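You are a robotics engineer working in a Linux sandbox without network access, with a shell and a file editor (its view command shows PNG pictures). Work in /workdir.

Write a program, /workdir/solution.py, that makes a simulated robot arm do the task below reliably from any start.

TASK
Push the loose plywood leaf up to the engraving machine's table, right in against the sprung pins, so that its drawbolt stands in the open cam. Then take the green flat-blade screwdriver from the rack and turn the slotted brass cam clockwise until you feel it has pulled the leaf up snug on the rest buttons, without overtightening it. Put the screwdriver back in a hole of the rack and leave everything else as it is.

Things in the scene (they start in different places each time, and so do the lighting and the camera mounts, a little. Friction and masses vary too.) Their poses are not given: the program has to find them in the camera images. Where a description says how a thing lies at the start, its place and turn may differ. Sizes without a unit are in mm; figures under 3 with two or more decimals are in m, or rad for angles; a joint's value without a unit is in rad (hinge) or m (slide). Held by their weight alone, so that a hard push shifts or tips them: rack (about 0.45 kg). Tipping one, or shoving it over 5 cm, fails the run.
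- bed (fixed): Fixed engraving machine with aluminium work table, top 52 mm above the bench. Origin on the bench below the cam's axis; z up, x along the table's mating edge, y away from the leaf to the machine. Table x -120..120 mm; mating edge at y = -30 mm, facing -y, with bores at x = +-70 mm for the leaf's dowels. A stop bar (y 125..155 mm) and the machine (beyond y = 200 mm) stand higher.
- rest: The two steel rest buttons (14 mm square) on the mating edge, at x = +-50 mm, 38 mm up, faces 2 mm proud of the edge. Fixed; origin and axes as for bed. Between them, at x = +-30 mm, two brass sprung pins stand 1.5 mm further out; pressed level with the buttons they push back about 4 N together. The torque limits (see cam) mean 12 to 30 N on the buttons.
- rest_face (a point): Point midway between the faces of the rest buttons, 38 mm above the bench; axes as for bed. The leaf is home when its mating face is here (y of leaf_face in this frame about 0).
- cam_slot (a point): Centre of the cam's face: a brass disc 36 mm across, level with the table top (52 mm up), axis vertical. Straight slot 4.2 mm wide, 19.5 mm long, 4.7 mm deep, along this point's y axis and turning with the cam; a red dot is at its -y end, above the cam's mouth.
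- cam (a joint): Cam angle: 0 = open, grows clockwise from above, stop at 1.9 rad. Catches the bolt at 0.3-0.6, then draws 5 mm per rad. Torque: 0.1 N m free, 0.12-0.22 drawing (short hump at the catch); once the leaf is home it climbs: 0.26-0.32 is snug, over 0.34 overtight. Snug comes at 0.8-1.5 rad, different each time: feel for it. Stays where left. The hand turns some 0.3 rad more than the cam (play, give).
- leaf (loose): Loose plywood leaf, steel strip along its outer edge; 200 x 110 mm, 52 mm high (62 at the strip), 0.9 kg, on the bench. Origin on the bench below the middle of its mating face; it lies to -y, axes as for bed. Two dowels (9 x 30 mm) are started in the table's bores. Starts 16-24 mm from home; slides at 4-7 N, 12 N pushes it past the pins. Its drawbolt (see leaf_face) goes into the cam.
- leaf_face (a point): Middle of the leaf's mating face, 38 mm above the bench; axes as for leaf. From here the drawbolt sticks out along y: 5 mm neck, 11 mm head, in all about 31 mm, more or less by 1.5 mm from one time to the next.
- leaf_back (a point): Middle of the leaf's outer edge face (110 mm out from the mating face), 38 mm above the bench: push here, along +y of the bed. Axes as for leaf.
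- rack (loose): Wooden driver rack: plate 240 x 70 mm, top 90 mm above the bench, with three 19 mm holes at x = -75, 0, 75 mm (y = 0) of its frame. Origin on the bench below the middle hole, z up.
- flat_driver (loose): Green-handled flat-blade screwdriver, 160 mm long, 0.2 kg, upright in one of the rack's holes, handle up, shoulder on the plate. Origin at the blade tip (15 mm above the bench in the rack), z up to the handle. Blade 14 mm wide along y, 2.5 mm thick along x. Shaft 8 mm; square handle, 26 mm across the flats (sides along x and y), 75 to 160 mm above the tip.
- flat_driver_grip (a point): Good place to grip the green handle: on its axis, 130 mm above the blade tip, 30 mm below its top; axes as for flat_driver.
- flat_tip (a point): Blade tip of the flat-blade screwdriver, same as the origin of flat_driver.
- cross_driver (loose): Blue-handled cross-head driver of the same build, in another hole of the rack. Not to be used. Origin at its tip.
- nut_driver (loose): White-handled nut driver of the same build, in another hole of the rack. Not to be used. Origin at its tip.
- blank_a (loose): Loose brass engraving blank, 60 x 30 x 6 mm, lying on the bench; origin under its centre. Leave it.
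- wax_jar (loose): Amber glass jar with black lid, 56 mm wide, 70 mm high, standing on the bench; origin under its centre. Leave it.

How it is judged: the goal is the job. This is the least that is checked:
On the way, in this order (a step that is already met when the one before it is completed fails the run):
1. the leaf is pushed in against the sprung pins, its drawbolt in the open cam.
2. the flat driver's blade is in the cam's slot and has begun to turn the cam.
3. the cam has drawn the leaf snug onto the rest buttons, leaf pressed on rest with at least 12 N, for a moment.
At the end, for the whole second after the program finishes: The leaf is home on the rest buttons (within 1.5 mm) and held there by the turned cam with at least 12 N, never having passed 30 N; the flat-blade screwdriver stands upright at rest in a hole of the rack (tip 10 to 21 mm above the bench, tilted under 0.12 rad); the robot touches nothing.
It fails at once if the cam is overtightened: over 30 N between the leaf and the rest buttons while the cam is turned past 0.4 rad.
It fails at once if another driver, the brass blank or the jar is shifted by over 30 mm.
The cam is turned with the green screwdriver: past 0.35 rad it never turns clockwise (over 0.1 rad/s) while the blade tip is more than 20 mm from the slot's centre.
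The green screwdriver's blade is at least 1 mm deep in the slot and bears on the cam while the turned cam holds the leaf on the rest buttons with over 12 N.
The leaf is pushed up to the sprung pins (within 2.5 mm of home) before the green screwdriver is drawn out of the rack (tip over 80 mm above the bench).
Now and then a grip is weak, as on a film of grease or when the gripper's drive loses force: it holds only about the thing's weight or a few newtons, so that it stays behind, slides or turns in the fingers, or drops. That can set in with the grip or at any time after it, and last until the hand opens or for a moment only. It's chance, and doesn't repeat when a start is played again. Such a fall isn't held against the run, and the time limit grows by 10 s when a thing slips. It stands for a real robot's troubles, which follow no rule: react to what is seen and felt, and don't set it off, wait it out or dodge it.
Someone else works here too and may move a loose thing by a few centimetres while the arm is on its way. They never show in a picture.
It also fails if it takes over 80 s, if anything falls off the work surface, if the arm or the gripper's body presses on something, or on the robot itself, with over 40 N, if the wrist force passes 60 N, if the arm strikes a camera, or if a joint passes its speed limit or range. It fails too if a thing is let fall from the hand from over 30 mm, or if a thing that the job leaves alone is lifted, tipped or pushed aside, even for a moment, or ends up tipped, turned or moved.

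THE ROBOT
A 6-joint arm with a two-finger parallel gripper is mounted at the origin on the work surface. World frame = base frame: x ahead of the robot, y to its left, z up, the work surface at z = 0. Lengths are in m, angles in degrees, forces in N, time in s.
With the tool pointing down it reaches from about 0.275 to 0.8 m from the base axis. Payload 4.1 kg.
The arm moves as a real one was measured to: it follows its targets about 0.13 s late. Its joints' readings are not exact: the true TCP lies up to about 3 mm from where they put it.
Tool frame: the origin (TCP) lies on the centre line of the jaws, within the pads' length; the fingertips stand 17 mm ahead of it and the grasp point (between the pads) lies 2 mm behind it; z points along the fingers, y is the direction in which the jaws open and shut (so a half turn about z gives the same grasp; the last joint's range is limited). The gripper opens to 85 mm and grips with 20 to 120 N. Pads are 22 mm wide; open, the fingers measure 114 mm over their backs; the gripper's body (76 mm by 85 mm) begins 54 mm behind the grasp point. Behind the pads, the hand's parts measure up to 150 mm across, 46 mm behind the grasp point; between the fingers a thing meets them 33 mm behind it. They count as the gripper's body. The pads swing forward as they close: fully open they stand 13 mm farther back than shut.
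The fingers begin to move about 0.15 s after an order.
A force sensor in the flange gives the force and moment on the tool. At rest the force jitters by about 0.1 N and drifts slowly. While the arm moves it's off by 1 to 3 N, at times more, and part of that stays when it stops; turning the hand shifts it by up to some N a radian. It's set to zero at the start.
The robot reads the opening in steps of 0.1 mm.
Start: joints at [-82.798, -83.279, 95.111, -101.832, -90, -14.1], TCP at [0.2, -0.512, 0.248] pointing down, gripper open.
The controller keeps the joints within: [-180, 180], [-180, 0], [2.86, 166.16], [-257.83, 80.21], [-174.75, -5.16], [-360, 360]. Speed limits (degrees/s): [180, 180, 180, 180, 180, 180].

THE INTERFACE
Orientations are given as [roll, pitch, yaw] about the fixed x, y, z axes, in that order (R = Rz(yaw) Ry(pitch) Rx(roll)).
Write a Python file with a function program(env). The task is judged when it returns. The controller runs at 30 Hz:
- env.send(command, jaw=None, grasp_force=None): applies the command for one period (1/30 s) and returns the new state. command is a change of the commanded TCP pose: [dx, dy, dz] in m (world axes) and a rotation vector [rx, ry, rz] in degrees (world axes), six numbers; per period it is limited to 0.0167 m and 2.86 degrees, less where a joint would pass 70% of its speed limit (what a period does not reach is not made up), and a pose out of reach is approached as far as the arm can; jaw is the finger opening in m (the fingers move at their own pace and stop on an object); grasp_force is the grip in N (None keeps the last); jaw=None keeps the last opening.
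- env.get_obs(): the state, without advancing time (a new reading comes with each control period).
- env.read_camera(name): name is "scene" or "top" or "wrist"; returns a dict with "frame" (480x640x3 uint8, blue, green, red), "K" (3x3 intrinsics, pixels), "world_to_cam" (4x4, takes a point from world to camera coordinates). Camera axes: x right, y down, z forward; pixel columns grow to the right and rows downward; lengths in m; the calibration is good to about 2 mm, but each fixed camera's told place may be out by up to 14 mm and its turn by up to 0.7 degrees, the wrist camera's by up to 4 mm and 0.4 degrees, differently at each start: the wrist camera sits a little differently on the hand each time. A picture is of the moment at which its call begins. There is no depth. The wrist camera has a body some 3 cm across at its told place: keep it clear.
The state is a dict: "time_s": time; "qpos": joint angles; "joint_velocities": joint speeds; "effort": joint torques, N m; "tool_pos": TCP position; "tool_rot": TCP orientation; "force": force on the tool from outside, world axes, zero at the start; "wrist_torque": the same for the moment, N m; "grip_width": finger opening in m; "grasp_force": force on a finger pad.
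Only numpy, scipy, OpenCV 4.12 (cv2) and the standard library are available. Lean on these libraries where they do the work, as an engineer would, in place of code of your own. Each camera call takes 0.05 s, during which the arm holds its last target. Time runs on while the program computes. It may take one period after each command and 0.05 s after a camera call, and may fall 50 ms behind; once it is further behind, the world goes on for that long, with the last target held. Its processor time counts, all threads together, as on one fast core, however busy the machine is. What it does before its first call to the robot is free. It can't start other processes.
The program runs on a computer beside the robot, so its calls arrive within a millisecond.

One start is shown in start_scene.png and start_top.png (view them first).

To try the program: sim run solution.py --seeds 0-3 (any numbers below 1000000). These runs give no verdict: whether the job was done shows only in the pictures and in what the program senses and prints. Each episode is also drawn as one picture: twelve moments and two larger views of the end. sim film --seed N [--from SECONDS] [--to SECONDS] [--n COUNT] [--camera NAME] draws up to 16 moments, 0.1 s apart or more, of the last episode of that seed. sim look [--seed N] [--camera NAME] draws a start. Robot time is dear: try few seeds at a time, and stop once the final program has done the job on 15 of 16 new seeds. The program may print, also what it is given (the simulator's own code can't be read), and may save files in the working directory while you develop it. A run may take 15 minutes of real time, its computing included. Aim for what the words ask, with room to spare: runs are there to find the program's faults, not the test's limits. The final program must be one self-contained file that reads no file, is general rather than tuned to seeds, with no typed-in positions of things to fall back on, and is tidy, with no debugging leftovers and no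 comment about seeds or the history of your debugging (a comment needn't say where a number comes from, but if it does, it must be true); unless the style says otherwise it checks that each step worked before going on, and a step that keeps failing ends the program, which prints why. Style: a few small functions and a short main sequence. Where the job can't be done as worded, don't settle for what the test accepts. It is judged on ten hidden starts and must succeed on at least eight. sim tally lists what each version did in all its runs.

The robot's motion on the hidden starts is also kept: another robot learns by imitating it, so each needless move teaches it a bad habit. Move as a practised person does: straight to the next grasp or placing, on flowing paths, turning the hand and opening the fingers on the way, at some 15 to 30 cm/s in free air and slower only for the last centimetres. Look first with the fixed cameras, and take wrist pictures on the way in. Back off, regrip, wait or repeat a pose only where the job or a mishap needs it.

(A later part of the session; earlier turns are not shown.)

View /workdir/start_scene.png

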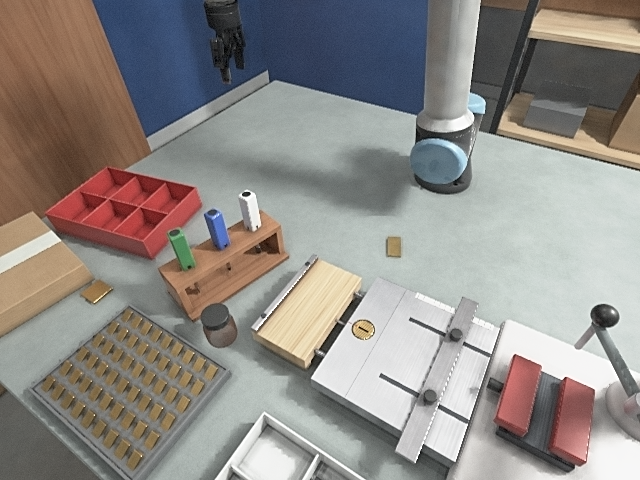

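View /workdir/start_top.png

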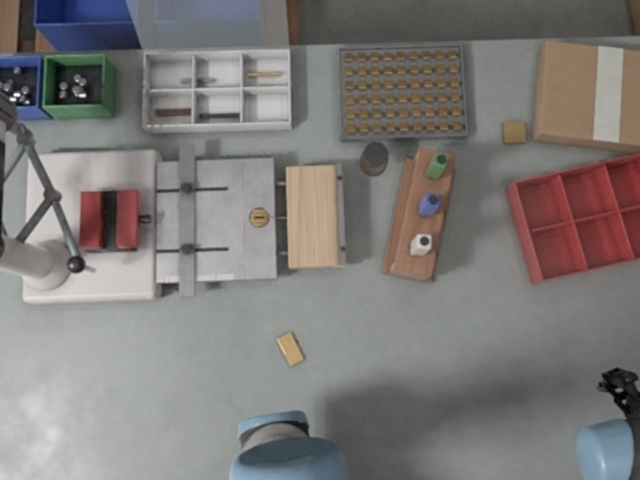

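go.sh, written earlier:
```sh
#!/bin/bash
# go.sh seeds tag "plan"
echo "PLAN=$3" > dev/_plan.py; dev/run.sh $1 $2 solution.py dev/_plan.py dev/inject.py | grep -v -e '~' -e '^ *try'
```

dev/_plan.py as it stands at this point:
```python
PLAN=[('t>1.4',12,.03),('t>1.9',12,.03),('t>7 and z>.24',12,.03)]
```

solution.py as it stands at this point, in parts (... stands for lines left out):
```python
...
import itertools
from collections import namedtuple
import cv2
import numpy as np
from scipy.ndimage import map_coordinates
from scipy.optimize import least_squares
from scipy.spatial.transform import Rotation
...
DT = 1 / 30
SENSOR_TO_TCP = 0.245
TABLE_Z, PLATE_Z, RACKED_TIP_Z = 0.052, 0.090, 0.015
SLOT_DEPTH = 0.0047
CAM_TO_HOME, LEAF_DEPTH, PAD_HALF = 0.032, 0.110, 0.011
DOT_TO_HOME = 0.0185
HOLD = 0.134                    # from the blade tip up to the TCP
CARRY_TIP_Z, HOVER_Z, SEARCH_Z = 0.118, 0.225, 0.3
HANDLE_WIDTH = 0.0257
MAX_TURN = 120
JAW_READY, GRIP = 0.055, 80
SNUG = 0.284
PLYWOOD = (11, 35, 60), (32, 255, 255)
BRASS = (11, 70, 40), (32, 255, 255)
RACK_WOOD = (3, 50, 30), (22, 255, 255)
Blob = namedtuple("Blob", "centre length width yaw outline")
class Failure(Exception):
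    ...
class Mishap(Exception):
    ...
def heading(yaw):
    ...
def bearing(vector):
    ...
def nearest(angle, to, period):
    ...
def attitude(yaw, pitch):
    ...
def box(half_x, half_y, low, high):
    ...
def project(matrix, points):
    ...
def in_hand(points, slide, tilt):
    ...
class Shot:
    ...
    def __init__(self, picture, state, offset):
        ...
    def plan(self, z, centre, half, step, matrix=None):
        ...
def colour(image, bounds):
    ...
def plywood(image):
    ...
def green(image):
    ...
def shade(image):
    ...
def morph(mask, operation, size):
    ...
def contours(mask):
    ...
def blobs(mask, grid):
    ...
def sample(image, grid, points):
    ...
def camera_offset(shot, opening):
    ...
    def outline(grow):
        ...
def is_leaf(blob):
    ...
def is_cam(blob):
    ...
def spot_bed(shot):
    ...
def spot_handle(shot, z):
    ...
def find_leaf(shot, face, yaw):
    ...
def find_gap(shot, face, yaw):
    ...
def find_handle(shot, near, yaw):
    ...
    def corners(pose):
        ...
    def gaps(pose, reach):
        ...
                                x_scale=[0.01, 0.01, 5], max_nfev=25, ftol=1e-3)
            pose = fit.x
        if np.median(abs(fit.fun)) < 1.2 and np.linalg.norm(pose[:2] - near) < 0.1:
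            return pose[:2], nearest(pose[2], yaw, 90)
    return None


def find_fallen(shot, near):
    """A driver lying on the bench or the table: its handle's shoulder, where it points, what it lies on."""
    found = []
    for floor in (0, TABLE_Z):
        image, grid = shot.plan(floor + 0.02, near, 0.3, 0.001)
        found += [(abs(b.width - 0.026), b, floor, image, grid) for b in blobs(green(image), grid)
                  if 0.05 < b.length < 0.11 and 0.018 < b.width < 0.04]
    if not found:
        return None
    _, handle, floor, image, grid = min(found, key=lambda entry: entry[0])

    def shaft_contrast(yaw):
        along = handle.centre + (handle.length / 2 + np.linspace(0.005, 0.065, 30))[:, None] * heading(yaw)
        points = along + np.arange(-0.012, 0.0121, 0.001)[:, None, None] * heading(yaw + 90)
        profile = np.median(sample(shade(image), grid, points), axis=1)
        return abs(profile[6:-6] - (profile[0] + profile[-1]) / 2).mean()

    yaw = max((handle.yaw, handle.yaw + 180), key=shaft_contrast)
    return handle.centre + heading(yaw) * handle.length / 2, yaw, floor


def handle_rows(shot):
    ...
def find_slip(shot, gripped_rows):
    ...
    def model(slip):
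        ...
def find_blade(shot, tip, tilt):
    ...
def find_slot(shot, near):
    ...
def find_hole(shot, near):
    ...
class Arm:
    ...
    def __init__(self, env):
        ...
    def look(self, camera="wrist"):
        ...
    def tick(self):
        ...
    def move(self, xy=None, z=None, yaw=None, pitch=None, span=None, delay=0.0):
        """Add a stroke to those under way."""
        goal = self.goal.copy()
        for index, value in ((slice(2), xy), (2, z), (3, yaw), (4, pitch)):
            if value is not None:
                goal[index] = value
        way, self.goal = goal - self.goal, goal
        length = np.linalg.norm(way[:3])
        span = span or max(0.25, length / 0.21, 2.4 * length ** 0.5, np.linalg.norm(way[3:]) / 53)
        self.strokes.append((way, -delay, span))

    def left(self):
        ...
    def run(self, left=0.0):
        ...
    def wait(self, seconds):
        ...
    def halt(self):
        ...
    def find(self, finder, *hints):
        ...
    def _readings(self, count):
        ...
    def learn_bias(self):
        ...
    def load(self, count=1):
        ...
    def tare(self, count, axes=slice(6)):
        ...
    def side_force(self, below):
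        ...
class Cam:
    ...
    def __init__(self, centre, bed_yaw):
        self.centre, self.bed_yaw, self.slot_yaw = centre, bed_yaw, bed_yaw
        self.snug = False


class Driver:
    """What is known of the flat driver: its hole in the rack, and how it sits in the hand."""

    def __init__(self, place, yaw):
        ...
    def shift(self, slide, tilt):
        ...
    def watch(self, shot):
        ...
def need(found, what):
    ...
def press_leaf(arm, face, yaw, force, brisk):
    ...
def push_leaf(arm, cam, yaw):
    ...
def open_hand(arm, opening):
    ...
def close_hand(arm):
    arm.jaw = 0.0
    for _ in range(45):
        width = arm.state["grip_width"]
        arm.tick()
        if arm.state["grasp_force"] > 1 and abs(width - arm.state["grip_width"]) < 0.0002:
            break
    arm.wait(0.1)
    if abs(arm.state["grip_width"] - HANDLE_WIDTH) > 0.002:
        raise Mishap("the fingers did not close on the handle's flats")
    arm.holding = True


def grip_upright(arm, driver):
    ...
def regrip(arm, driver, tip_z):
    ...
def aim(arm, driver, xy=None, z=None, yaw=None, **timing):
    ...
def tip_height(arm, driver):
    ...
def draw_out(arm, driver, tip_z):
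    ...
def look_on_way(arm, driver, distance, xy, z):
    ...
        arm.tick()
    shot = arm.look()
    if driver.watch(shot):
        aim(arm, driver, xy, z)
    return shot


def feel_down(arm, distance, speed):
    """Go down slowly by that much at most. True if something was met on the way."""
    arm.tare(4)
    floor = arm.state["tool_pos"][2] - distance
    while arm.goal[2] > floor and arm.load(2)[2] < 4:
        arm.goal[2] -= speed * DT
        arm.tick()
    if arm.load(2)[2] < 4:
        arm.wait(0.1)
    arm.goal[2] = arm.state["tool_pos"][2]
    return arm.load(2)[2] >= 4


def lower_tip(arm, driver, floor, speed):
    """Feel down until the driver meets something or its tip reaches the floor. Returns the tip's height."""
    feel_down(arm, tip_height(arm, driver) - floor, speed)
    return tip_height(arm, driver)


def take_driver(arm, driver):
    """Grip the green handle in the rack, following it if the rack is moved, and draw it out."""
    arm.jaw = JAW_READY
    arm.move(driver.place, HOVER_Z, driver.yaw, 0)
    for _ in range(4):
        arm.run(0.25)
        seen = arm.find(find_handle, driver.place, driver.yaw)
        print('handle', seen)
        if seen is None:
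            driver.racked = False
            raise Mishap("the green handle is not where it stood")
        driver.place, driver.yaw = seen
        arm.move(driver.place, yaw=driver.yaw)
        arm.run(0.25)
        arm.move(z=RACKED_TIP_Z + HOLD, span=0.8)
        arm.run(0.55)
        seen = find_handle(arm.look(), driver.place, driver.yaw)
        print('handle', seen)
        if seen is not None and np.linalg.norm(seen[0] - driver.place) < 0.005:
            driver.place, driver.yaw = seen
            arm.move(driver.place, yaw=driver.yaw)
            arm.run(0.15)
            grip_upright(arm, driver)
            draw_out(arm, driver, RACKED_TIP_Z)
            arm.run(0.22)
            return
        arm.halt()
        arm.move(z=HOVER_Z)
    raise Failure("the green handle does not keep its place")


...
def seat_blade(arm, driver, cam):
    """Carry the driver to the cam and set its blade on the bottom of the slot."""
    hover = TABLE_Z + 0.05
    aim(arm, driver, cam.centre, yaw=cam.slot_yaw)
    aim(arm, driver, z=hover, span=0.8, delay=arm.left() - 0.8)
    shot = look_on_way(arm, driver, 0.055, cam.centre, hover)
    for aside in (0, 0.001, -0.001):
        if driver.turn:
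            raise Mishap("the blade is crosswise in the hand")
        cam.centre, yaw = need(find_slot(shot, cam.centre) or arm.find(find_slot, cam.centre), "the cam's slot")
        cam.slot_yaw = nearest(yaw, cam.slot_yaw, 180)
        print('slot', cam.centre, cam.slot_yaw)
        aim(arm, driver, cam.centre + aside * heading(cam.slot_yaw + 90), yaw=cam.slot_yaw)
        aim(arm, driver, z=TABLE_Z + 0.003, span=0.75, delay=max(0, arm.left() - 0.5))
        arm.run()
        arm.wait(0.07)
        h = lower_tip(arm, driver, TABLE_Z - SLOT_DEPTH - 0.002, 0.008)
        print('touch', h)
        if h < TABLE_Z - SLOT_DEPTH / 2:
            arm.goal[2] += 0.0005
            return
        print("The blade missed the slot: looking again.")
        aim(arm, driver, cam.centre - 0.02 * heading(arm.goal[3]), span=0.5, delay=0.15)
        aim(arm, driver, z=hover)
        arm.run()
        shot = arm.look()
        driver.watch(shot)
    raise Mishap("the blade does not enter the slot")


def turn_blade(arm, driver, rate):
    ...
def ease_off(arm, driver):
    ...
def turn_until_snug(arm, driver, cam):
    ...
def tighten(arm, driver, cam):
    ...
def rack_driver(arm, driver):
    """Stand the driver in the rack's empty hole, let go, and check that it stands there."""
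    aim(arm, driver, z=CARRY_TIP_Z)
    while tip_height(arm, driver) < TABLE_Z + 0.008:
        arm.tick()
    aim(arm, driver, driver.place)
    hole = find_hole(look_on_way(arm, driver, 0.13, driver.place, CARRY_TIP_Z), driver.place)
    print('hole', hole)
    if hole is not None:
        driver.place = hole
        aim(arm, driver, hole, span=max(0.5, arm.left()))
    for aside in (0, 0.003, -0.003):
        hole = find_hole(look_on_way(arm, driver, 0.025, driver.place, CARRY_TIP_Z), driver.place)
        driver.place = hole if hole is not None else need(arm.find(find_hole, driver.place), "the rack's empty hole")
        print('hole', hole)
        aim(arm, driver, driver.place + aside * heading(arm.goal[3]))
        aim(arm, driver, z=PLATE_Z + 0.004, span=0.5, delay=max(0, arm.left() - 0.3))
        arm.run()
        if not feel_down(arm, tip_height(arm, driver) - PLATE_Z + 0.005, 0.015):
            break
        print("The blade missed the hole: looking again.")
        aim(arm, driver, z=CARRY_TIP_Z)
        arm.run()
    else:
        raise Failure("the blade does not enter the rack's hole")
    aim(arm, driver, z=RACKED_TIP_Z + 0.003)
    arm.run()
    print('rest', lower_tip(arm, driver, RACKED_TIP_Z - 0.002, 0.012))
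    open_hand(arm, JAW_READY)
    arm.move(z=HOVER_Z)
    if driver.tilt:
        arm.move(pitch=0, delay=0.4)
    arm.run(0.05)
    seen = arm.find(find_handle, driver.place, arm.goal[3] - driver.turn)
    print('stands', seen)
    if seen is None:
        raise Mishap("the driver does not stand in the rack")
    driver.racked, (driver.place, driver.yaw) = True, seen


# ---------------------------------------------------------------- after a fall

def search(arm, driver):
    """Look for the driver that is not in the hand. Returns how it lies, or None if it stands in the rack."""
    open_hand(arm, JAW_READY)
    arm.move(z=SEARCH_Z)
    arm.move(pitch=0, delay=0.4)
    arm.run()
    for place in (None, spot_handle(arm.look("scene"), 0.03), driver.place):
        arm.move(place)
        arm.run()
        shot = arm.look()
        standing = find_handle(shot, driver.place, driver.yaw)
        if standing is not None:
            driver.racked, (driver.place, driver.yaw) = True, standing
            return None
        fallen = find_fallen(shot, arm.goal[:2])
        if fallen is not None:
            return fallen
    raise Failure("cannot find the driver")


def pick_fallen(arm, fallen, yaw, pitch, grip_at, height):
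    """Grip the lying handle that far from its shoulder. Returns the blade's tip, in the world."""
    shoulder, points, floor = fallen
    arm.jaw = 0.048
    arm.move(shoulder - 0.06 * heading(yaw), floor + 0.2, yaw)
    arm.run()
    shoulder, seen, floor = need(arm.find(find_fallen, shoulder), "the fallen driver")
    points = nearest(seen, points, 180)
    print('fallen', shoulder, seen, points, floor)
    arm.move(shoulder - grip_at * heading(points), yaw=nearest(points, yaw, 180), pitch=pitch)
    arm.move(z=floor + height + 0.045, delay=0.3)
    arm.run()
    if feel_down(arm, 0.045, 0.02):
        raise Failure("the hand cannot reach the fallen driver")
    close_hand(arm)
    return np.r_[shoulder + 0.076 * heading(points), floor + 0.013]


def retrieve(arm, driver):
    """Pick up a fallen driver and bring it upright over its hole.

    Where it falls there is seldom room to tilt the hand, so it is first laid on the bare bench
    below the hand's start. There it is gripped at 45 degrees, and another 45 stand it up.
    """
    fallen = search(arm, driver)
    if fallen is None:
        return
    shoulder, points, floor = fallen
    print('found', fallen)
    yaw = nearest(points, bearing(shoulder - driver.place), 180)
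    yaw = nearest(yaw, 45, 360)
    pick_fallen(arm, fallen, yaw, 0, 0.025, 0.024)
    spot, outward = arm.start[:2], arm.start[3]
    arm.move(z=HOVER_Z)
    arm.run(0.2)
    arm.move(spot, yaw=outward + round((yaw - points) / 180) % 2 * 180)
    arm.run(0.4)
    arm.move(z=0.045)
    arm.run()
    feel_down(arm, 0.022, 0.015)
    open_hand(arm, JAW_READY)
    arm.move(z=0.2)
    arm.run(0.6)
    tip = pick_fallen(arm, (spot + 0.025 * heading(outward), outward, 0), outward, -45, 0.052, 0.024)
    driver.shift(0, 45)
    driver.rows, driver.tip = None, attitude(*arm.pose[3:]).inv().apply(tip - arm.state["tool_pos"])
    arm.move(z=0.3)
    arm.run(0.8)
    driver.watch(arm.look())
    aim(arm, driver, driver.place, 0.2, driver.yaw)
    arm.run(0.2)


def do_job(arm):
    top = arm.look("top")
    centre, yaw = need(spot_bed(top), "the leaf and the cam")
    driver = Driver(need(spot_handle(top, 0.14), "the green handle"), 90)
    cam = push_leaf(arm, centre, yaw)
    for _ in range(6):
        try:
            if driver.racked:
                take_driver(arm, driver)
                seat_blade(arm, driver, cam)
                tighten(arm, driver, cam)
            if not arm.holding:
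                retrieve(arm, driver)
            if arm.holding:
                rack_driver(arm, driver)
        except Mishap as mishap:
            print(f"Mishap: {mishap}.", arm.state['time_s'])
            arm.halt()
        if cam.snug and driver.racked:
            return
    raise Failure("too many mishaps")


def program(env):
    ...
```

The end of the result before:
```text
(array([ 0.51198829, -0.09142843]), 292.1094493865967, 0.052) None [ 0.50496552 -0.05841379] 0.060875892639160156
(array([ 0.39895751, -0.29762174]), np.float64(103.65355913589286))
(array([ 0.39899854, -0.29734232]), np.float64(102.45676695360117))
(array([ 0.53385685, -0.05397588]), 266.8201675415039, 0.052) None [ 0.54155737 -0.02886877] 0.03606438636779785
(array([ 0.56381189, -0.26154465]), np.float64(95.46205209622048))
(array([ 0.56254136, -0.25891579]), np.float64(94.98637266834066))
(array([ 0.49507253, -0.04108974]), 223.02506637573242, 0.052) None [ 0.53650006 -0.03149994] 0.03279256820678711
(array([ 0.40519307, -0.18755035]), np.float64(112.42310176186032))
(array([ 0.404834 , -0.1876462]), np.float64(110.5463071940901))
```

```bash
cd /workdir; cat > dev/ed.py <<'E'
s=open('solution.py').read()
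def sub(a,b):
    global s
    assert s.count(a)>=1,a
    s=s.replace(a,b)
def between(a,b,new):
    global s
    i=s.index(a); j=s.index(b,i) if b else len(s); s=s[:i]+new+s[j:]
def save(): open('solution.py','w').write(s)
E
python3 - <<'E'
exec(open('dev/ed.py').read())
between('def find_fallen','    def shaft_contrast','''def find_fallen(shot, near, cam):
    """A lying driver: its handle's shoulder, where its blade points, and the height of what it lies on."""
    for floor in (TABLE_Z, 0):
        image, grid = shot.plan(floor + 0.02, near, 0.3, 0.001)
        handle = next((b for b in blobs(green(image), grid) if 0.045 < b.length < 0.11 and 0.018 < b.width < 0.045), None)
        if handle is not None and (floor == 0 or cam.on_table(handle.centre)):
            break
    else:
        return None

''')
sub('''        self.snug = False
''','''        self.snug = False

    def on_table(self, point):
        """Whether a point lies over the table or the leaf."""
        x, y = (point - self.centre) @ heading(self.bed_yaw - 90), (point - self.centre) @ heading(self.bed_yaw)
        return y > -CAM_TO_HOME - LEAF_DEPTH and abs(x) < (0.12 if y > -CAM_TO_HOME else 0.1)
''')
sub("def search(arm, driver)","def search(arm, driver, cam)"); sub("search(arm, driver)","search(arm, driver, cam)")
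sub("find_fallen(shot, arm.goal[:2])","find_fallen(shot, arm.goal[:2], cam)")
sub("pick_fallen(arm, ","pick_fallen(arm, cam, "); sub("find_fallen, shoulder)","find_fallen, shoulder, cam)"); sub("retrieve(arm, driver)","retrieve(arm, driver, cam)")
save()
E
dev/go.sh 14-15 d "[('t>1.4',12,.03),('t>1.9',12,.03),('t>7 and z>.24',12,.03)]"
```

```text
seed 14: ran (47.63 s)
  peaks (forces smoothed over 0.04 s; joint_speed as a share of its limit): {'wrist_N': 55.92, 'joint_speed': 0.7}
    INJECT t>7 and z>.24 12 0.03
    gap 0.0005000000000000178
    handle (array([ 0.399 , -0.2976]), np.float64(103.65354580851323))
    handle (array([ 0.399 , -0.2973]), np.float64(102.45676803228656))
    watch [0.0002 0.4847] (0.3550848364830017, array([-0.0048,  0.004 ,  0.134 ]), 0)
    watch [0.0006 0.3062] (0.9538258910179138, array([ 0.0012, -0.0008,  0.134 ]), 0)
    slot [0.5033 0.204 ] 97.51268768310547
    touch 0.04748987952025302
    snug 78.02989585791327 [ 0.0954  1.1859  1.9209 -0.0043 -0.0238  0.3042]
    watch [0.0007 0.7912] (0.5703953504562378, array([ 0.0062, -0.0028,  0.134 ]), 0)
    inject at 19.1667
    Mishap: the driver fell out of the fingers. 19.8
    found (array([ 0.5113, -0.1117]), 292.2034797668457, 0)
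    fallen [ 0.5089 -0.1124] 292.1094493865967 292.1094493865967 0
    fallen [ 0.2099 -0.5358] 291.2505073547363 -68.74949264526367 0
    Mishap: the fingers did not close on the handle's flats. 40.5333
    found (array([ 0.2099, -0.5361]), 291.0375118255615, 0)
    fallen [ 0.2094 -0.5358] 290.77225494384766 290.77225494384766 0
    Stopped: the hand cannot reach the fallen driver.
seed 15: ran (38.77 s)
  peaks (forces smoothed over 0.04 s; joint_speed as a share of its limit): {'wrist_N': 57.19, 'joint_speed': 0.7}
    INJECT t>1.4 12 0.03
    gap 0.001100000000000021
    handle (array([ 0.5638, -0.2615]), np.float64(95.46188693666687))
    handle (array([ 0.5625, -0.2589]), np.float64(95.01310013547445))
    watch [0.0002 0.4784] (0.459503173828125, array([-0.005,  0.004,  0.134]), 0)
    inject at 10.6333
    Mishap: the driver fell out of the fingers. 11.2667
    found (array([ 0.5318, -0.0722]), 267.70938873291016, 0)
    fallen [ 0.5309 -0.0709] 266.9872131347656 266.9872131347656 0
    fallen [ 0.2084 -0.5329] 290.77225494384766 -69.22774505615234 0
    Mishap: the fingers did not close on the handle's flats. 31.6667
    found (array([ 0.2084, -0.5327]), 290.7255573272705, 0)
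    fallen [ 0.2085 -0.5326] 290.8544578552246 290.8544578552246 0
    Stopped: the hand cannot reach the fallen driver.
2 run
```

```bash
cd /workdir; python3 - <<'E'
import pickle,numpy as np
np.set_printoptions(precision=3,suppress=True,linewidth=200)
log,pics=pickle.load(open('data/d_15.pkl','rb'))
for l in log[330::14]: print(round(l['time_s'],1),l['tool_pos'],l['cmd'][:3]+log[0]['tool_pos']-l['tool_pos'],l['tool_rot'].round(1),l['qpos'].round(),l['joint_velocities'].round(),l['force'].round(),round(l['grip_width'],4))
E
sim film --seed 15 --from 26 --to 39 --n 12 --camera wrist
```

```text
11.4 [0.567 0.002 0.252] [-0.     0.003 -0.   ] [180.  -0.  86.] [ -13.  -81.   92. -101.  -90.  -99.] [ 6.  0.  0. -0. -0.  8.] [-2. -2.  0.] 0.0016
11.9 [0.567 0.006 0.266] [ 0.    -0.     0.015] [-180.    -0.    85.8] [-13. -81.  90. -99. -90. -99.] [  0.  -3. -15.  17.   0.   0.] [-3. -3.  1.] 0.0551
12.4 [0.567 0.006 0.3  ] [-0.  0.  0.] [180.    0.   85.8] [-13. -82.  86. -94. -90. -99.] [ 0.  0. -0.  0. -0. -0.] [-2. -3.  0.] 0.0551
12.9 [ 0.564 -0.007  0.291] [-0.004 -0.016 -0.012] [180.   0.  86.] [ -14.  -82.   88.  -95.  -90. -100.] [-13.  -3.  16. -13.  -0. -14.] [-1. -2.  1.] 0.048
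13.4 [ 0.54  -0.094  0.228] [-0.006 -0.02  -0.015] [-180.    -0.    87.2] [ -24.  -83.   98. -105.  -90. -111.] [-21.   2.  18. -20.  -0. -23.] [-4. -3. -1.] 0.048
13.9 [ 0.53  -0.128  0.2  ] [0.    0.011 0.   ] [-180.     0.    87.6] [ -28.  -82.  101. -109.  -90. -115.] [ 7. -2.  2. -1. -0.  8.] [-4. -3.  1.] 0.048
14.4 [ 0.532 -0.057  0.174] [-0.     0.011 -0.023] [179.9   0.   87.1] [ -21.  -82.  105. -113.  -90. -108.] [ 12.   9.  19. -27.   0.  13.] [-1. -2.  2.] 0.048
14.8 [ 0.532 -0.046  0.08 ] [ 0.   -0.   -0.01] [-180.   -0.   87.] [ -19.  -76.  113. -127.  -90. -106.] [ -0.  10.   8. -18.   0.   0.] [-2. -3. -0.] 0.048
15.3 [ 0.532 -0.046  0.063] [ 0.     0.    -0.002] [-180.   -0.   87.] [ -19.  -74.  114. -130.  -90. -106.] [-0.  2.  1. -3. -0.  0.] [-2. -3.  2.] 0.048
15.8 [ 0.532 -0.046  0.054] [ 0.     0.    -0.002] [180.  -0.  87.] [ -19.  -73.  115. -131.  -90. -106.] [ 0.  2.  1. -3. -0.  0.] [-3. -3.  1.] 0.048
16.2 [ 0.532 -0.046  0.045] [ 0.     0.    -0.002] [180.  -0.  87.] [ -19.  -72.  115. -133.  -90. -106.] [ 0.  2.  1. -3.  0. -0.] [-2. -2.  1.] 0.048
16.7 [ 0.532 -0.046  0.035] [ 0.     0.    -0.002] [-180.   -0.   87.] [ -19.  -71.  116. -134.  -90. -106.] [-0.  2.  1. -3. -0.  0.] [-2. -3.  2.] 0.048
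17.2 [ 0.532 -0.046  0.029] [0. 0. 0.] [-180.   -0.   87.] [ -19.  -71.  116. -135.  -90. -106.] [ 0. -0. -0.  0. -0. -0.] [-2. -2.  0.] 0.048
17.6 [ 0.532 -0.046  0.03 ] [ 0.    -0.     0.006] [-180.   -0.   87.] [ -19.  -71.  116. -135.  -90. -106.] [-0. -3. -1.  5.  0.  0.] [-3. -3. -2.] 0.0238
18.1 [ 0.532 -0.046  0.113] [-0.     0.     0.033] [-180.   -0.   87.] [ -19.  -78.  111. -122.  -90. -106.] [  0. -21. -21.  43.   0.  -0.] [-3. -4. -2.] 0.0238
18.6 [ 0.531 -0.048  0.218] [-0.003 -0.004  0.007] [180.    0.   87.1] [ -20.  -85.  101. -107.  -90. -107.] [-4. -6. -7. 13. -0. -5.] [-4. -3. -2.] 0.0238
19.1 [ 0.499 -0.092  0.225] [-0.014 -0.019  0.   ] [-180.    -0.    89.4] [ -26.  -88.  104. -106.  -90. -115.] [-22. -11.  12.  -0.   0. -31.] [-3. -3. -1.] 0.0238
19.5 [ 0.431 -0.189  0.225] [-0.021 -0.029  0.   ] [-180.    -0.    94.5] [ -40.  -94.  109. -106.  -90. -135.] [-38.  -9.   8.   0.   0. -51.] [ 1. -2. -1.] 0.0238
20.0 [ 0.344 -0.312  0.225] [-0.022 -0.03   0.   ] [-180.    -0.   100.8] [ -59.  -95.  110. -106.  -90. -160.] [-39.   5.  -5.  -0.  -0. -52.] [-2. -3. -0.] 0.0238
20.4 [ 0.263 -0.425  0.225] [-0.017 -0.023  0.   ] [-180.    -0.   106.7] [ -74.  -89.  105. -106.  -90. -181.] [-24.  14. -14.   0.  -0. -35.] [-2. -2. -2.] 0.0238
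20.9 [ 0.211 -0.497  0.22 ] [-0.007 -0.009 -0.012] [-180.     0.   110.5] [ -81.  -84.  100. -106.  -90. -192.] [ -9.  11.  -1. -10.  -0. -14.] [-2. -3. -1.] 0.0238
21.4 [ 0.2   -0.513  0.123] [-0.    0.   -0.03] [180.   -0.  111.3] [ -83.  -77.  107. -120.  -90. -194.] [ -0.  19.  21. -40.   0.  -0.] [-3. -3. -2.] 0.0238
21.9 [ 0.2   -0.512  0.046] [ 0.    -0.    -0.002] [180.   -0.1 111.3] [ -83.  -71.  112. -132.  -90. -194.] [-0.  3.  2. -5.  0.  0.] [-2. -2. -1.] 0.0238
22.3 [ 0.2   -0.512  0.038] [ 0.    -0.    -0.002] [180.   -0.  111.3] [ -83.  -70.  113. -133.  -90. -194.] [ 0.  1.  1. -2.  0.  0.] [-1. -3. -1.] 0.0238
22.8 [ 0.2   -0.512  0.031] [ 0.    -0.    -0.002] [180.   -0.  111.3] [ -83.  -69.  113. -134.  -90. -194.] [ 0.  2.  1. -2.  0. -0.] [-2. -2. -1.] 0.0238
23.2 [ 0.2   -0.512  0.029] [ 0. -0.  0.] [180.    0.  111.3] [ -83.  -69.  113. -134.  -90. -194.] [-0.  0. -0. -0. -0. -0.] [-2. -3.  1.] 0.0445
23.7 [ 0.2   -0.512  0.07 ] [0.    0.    0.028] [180.   -0.1 111.3] [ -83.  -73.  111. -128.  -90. -194.] [  0. -20. -14.  33.  -0.   0.] [-2. -4.  2.] 0.0551
24.2 [ 0.199 -0.512  0.181] [-0.     0.001  0.016] [-180.     0.1  105.5] [ -83.  -81.  103. -112.  -90. -188.] [ -0.  -9. -15.  23.   0.  29.] [-1. -6.  1.] 0.048
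24.6 [ 0.198 -0.508  0.2  ] [-0.001  0.001  0.   ] [180.    0.   84.7] [ -83.  -82.  101. -109.  -90. -168.] [-0. -2.  2. -0. -0. 58.] [-2. -3.  1.] 0.048
25.1 [ 0.196 -0.502  0.2  ] [-0.001  0.002  0.   ] [180.   -0.   52.3] [ -83.  -83.  102. -109.  -90. -135.] [-0. -2.  2. -0. -0. 77.] [-3. -3.  1.] 0.048
25.6 [ 0.193 -0.495  0.2  ] [-0.001  0.002 -0.   ] [180.   -0.   14.2] [ -83.  -84.  103. -109.  -90.  -97.] [-0. -2.  3. -0. -0. 82.] [-2. -1.  1.] 0.048
26.1 [ 0.19  -0.488  0.2  ] [-0.001  0.001 -0.   ] [180.    0.  -22.6] [ -84.  -85.  104. -109.  -90.  -61.] [-0. -2.  2. -0. -0. 72.] [-1. -1.  1.] 0.048
26.5 [ 0.188 -0.483  0.2  ] [-0.     0.001 -0.   ] [180.   -0.  -51.4] [ -84.  -86.  105. -109.  -90.  -32.] [-0. -1.  1. -0. -0. 48.] [ 0. -0.  0.] 0.048
27.0 [ 0.187 -0.48   0.2  ] [-0.  0. -0.] [180.   -0.  -66.8] [ -84.  -86.  106. -109.  -90.  -17.] [-0. -0.  0. -0. -0. 16.] [ 1.  0. -0.] 0.048
27.5 [ 0.188 -0.481  0.2  ] [ 0.    -0.    -0.002] [-180.    -9.6  -68.8] [ -85.  -91.  113. -122.  -87.  -16.] [-10. -27.  53. -87.  19.  -6.] [0. 0. 0.] 0.048
28.0 [ 0.19  -0.486  0.145] [ 0.     0.002 -0.033] [-180.   -38.5  -69.2] [ -90.  -89.  140. -177.  -77.  -17.] [  -7.   45.   36. -114.   14.    2.] [-2.  0.  0.] 0.048
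28.4 [ 0.19  -0.485  0.078] [ 0.     0.    -0.011] [-180.   -41.5  -69.2] [ -91.  -75.  145. -199.  -76.  -17.] [ 0.  6.  1. -7.  0.  0.] [-0. -1. -0.] 0.048
28.9 [ 0.19  -0.485  0.068] [ 0.    0.   -0.01] [-180.   -41.6  -69.2] [ -91.  -73.  145. -202.  -76.  -17.] [-0.  4.  0. -5.  0. -0.] [-0.  0. -1.] 0.048
29.4 [ 0.19  -0.485  0.059] [ 0.    0.   -0.01] [-180.   -41.6  -69.2] [ -91.  -71.  145. -204.  -76.  -17.] [-0.  4.  0. -5. -0. -0.] [-1. -1. -0.] 0.048
29.8 [ 0.19  -0.485  0.049] [ 0.    0.   -0.01] [-180.   -41.6  -69.2] [ -91.  -69.  145. -206.  -76.  -17.] [-0.  5.  0. -5.  0.  0.] [-0. -0.  1.] 0.048
30.3 [ 0.19  -0.485  0.053] [ 0.     0.    -0.008] [-180.   -41.6  -69.2] [ -91.  -69.  145. -205.  -76.  -17.] [-0. -3. -0.  3. -0.  0.] [0. 1. 0.] 0.0371
30.8 [ 0.19  -0.485  0.053] [ 0.     0.    -0.008] [-180.   -41.6  -69.2] [ -91.  -69.  145. -205.  -76.  -17.] [0. 0. 0. 0. 0. 0.] [-0. -0. -0.] 0.0
31.2 [ 0.19  -0.485  0.053] [ 0.     0.    -0.008] [-180.   -41.6  -69.2] [ -91.  -69.  145. -205.  -76.  -17.] [ 0. -0.  0.  0. -0. -0.] [-0. -0. -0.] 0.0
31.7 [ 0.19  -0.485  0.053] [ 0.     0.    -0.008] [-180.   -41.6  -69.2] [ -91.  -69.  145. -205.  -76.  -17.] [ 0.  0. -0. -0. -0.  0.] [-0.  0. -0.] 0.0
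32.2 [ 0.19  -0.484  0.056] [0.    0.    0.001] [-180.   -41.6  -69.2] [ -91.  -70.  145. -204.  -76.  -17.] [  0. -12.  -1.  13.   0.   0.] [-0. -0. -1.] 0.0506
32.6 [ 0.19  -0.486  0.149] [0.    0.002 0.032] [-179.9  -39.   -69.3] [ -90.  -90.  140. -177.  -77.  -17.] [  6. -51. -38. 117. -12.  -1.] [-1.  1. -1.] 0.0551
33.1 [ 0.19  -0.488  0.253] [-0.     0.004  0.041] [-179.9  -14.   -69.3] [ -86.  -94.  110. -119.  -86.  -16.] [ 10.  22. -73. 111. -19.   5.] [-2. -1.  1.] 0.0551
33.7 [ 0.19  -0.486  0.277] [0.    0.002 0.023] [-179.9   -3.8  -69.3] [ -84.  -90.   99. -103.  -89.  -15.] [-0. -0.  0.  0. -0. -0.] [-0. -0.  1.] 0.0551
34.1 [ 0.188 -0.483  0.226] [-0.001  0.004  0.001] [-180.    -3.8  -69.3] [ -84.  -89.  106. -110.  -89.  -15.] [ -0.   6.  25. -30.  -0.  -0.] [-2. -0.  0.] 0.048
34.6 [ 0.189 -0.483  0.177] [ 0.004 -0.008  0.023] [-179.9   -3.7  -69.3] [ -84.  -87.  111. -118.  -89.  -15.] [  2.   9. -10.   0.  -0.   2.] [-2.  1.  1.] 0.048
35.1 [ 0.199 -0.511  0.15 ] [0.    0.002 0.   ] [-180.    -3.8  -69.2] [ -83.  -81.  109. -121.  -89.  -14.] [  0.  13.  15. -27.   0.   0.] [-1.  0.  2.] 0.048
35.6 [ 0.199 -0.511  0.057] [0.    0.002 0.013] [-179.9   -3.7  -69.2] [ -83.  -73.  115. -136.  -89.  -14.] [  0.  12.   7. -18.   0.  -0.] [ 1.  2. -1.] 0.048
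36.0 [ 0.199 -0.511  0.04 ] [0.    0.002 0.021] [-179.9   -3.8  -69.2] [ -83.  -71.  116. -138.  -89.  -14.] [-0.  2.  1. -3. -0. -0.] [-0.  1.  0.] 0.048
36.5 [ 0.199 -0.511  0.031] [0.    0.002 0.021] [-179.9   -3.8  -69.2] [ -83.  -70.  116. -140.  -89.  -14.] [ 0.  2.  1. -3. -0. -0.] [-1. -0.  1.] 0.048
37.0 [ 0.199 -0.511  0.021] [0.    0.002 0.021] [-179.9   -3.8  -69.2] [ -83.  -69.  117. -141.  -89.  -14.] [-0.  2.  1. -3.  0. -0.] [-1. -1.  1.] 0.048
picture: /workdir/pics/part_0_15.png
```

```bash
cd /workdir; python3 - <<'E'
exec(open('dev/ed.py').read())
between('def feel_down','def take_driver','''def feel_down(arm, floor, speed):
    """Lower the TCP slowly, to the floor at most. True if something was met on the way."""
    arm.tare(4)
    while arm.load(2)[2] < 4:
        if arm.state["tool_pos"][2] < floor + 0.0005:
            return False
        arm.goal[2] = max(floor, arm.goal[2] - speed * DT)
        arm.tick()
    arm.goal[2] = arm.state["tool_pos"][2]
    return True


def lower_tip(arm, driver, floor, speed):
    """Feel down with the driver, until its tip is at the floor at most."""
    return feel_down(arm, floor - attitude(*arm.pose[3:]).apply(driver.tip)[2], speed)


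''')
sub("if not feel_down(arm, tip_height(arm, driver) - PLATE_Z + 0.005, 0.015):","if not lower_tip(arm, driver, PLATE_Z - 0.005, 0.015):")
sub("h = lower_tip(arm, driver, TABLE_Z - SLOT_DEPTH - 0.002, 0.008)","lower_tip(arm, driver, TABLE_Z - SLOT_DEPTH - 0.002, 0.008)\n        h = tip_height(arm, driver)")
sub("RACKED_TIP_Z - 0.002, 0.012))","RACKED_TIP_Z - 0.002, 0.012), tip_height(arm, driver))")
sub("feel_down(arm, 0.045, 0.02)","feel_down(arm, floor + height, 0.02)")
sub("feel_down(arm, 0.022, 0.015)","feel_down(arm, 0.022, 0.015)")
sub("HANDLE_WIDTH) > 0.002:","HANDLE_WIDTH) > 0.0035:")
sub("np.linalg.norm(way[3:]) / 53)","abs(way[3]) / 53 + abs(way[4]) / 28)")
sub("    arm.move(z=floor + height + 0.045, delay=0.3)","    arm.move(z=floor + height + 0.045, delay=max(0.3, arm.left() - 0.6))")
sub("arm.move(shoulder - 0.06 * heading(yaw), floor + 0.2, yaw)","arm.move(shoulder - 0.06 * heading(yaw), HOVER_Z, yaw)")
sub("arm.move(z=0.2)\n","arm.move(z=HOVER_Z)\n")
save()
E
dev/go.sh 14-15 d "[('t>1.4',12,.03),('t>1.9',12,.03),('t>7 and z>.24',12,.03)]"
```

```text
seed 14: ran (57.55 s)
  peaks (forces smoothed over 0.04 s; joint_speed as a share of its limit): {'wrist_N': 16.24, 'joint_speed': 0.53}
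    INJECT t>7 and z>.24 12 0.03
    gap 0.0005000000000000178
    handle (array([ 0.399 , -0.2976]), np.float64(103.65354580851323))
    handle (array([ 0.399 , -0.2973]), np.float64(102.45676803228656))
    watch [0.0002 0.4847] (0.3550848364830017, array([-0.0048,  0.004 ,  0.134 ]), 0)
    watch [0.0006 0.3062] (0.9538258910179138, array([ 0.0012, -0.0008,  0.134 ]), 0)
    slot [0.5033 0.204 ] 97.51268768310547
    touch 0.04748987952025302
    snug 78.02989585791327 [ 0.0954  1.1859  1.9209 -0.0043 -0.0238  0.3042]
    watch [0.0007 0.7912] (0.5703953504562378, array([ 0.0062, -0.0028,  0.134 ]), 0)
    inject at 19.1667
    Mishap: the driver fell out of the fingers. 19.8
    found (array([ 0.5113, -0.1117]), 292.2034797668457, 0)
    fallen [ 0.5086 -0.1126] 291.80140686035156 291.80140686035156 0
    fallen [ 0.2097 -0.5359] 290.85445976257324 -69.14554023742676 0
    watch (0, 45) (0.9029820561408997, array([0.0825, 0.0006, 0.0984]), 0)
    watch (0, 45) (0.9288492202758789, array([0.0783, 0.0006, 0.0984]), 0)
    hole [ 0.3975 -0.2968]
    watch (0, 45) (0.9269328117370605, array([0.0785, 0.0006, 0.0984]), 0)
    hole [ 0.3975 -0.2968]
    The blade missed the hole: looking again.
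    watch (0, 45) (0.7818925380706787, array([ 0.0779, -0.0002,  0.0984]), 0)
    hole [ 0.3975 -0.2953]
    The blade missed the hole: looking again.
    watch (0, 45) (0.685413658618927, array([ 0.0749, -0.0004,  0.0984]), 0)
    hole [ 0.398  -0.2958]
    rest True 0.01579523831789542
    stands (array([ 0.3984, -0.2955]), np.float64(102.67502471190414))
seed 15: ran (60.73 s)
  peaks (forces smoothed over 0.04 s; joint_speed as a share of its limit): {'wrist_N': 17.11, 'joint_speed': 0.5}
    INJECT t>1.4 12 0.03
    gap 0.001100000000000021
    handle (array([ 0.5638, -0.2615]), np.float64(95.46188693666687))
    handle (array([ 0.5625, -0.2589]), np.float64(95.01310013547445))
    watch [0.0002 0.4784] (0.459503173828125, array([-0.005,  0.004,  0.134]), 0)
    inject at 10.6333
    Mishap: the driver fell out of the fingers. 11.2667
    found (array([ 0.5318, -0.0722]), 267.70938873291016, 0)
    fallen [ 0.5306 -0.0716] 266.8201675415039 266.8201675415039 0
    fallen [ 0.2085 -0.5328] 291.0375118255615 -68.96248817443848 0
    watch (0, 45) (0.7525047063827515, array([ 0.0833, -0.    ,  0.0984]), 0)
    watch (0, 45) (0.7576242685317993, array([ 0.0815, -0.    ,  0.0984]), 0)
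    hole [ 0.5615 -0.2589]
    watch (0, 45) (0.7453240156173706, array([0.0815, 0.0002, 0.0984]), 0)
    hole [ 0.5615 -0.2589]
    rest True 0.014767322273751687
    stands (array([ 0.5627, -0.2594]), np.float64(94.94403382524197))
    handle (array([ 0.5627, -0.2596]), np.float64(94.30624794602835))
    handle (array([ 0.5626, -0.2596]), np.float64(94.57696616717331))
    watch [-0.0002  0.6521] (0.5270484089851379, array([-0.005,  0.004,  0.134]), 0)
    watch [0.0002 0.4784] (0.9485039114952087, array([ 0.001 , -0.0008,  0.134 ]), 0)
    slot [0.5707 0.1608] 78.97827911376953
    touch 0.047277914991289804
    snug 87.0230288723731 [-0.718   1.593   2.0678 -0.0011 -0.0247  0.2922]
    watch [0.0002 0.4784] (0.3651474416255951, array([0.006 , 0.0008, 0.134 ]), 90)
    watch [0.0005 1.4397] (0.8558241724967957, array([ 0.001 , -0.0002,  0.134 ]), 0)
    hole [ 0.5626 -0.2591]
    watch [0.0002 0.4784] (0.6583142280578613, array([-0.0002, -0.0006,  0.134 ]), 0)
    hole [ 0.5621 -0.2571]
    rest True 0.01520724419736319
    stands (array([ 0.5619, -0.2578]), np.float64(-0.17267715767376046))
2 run
```

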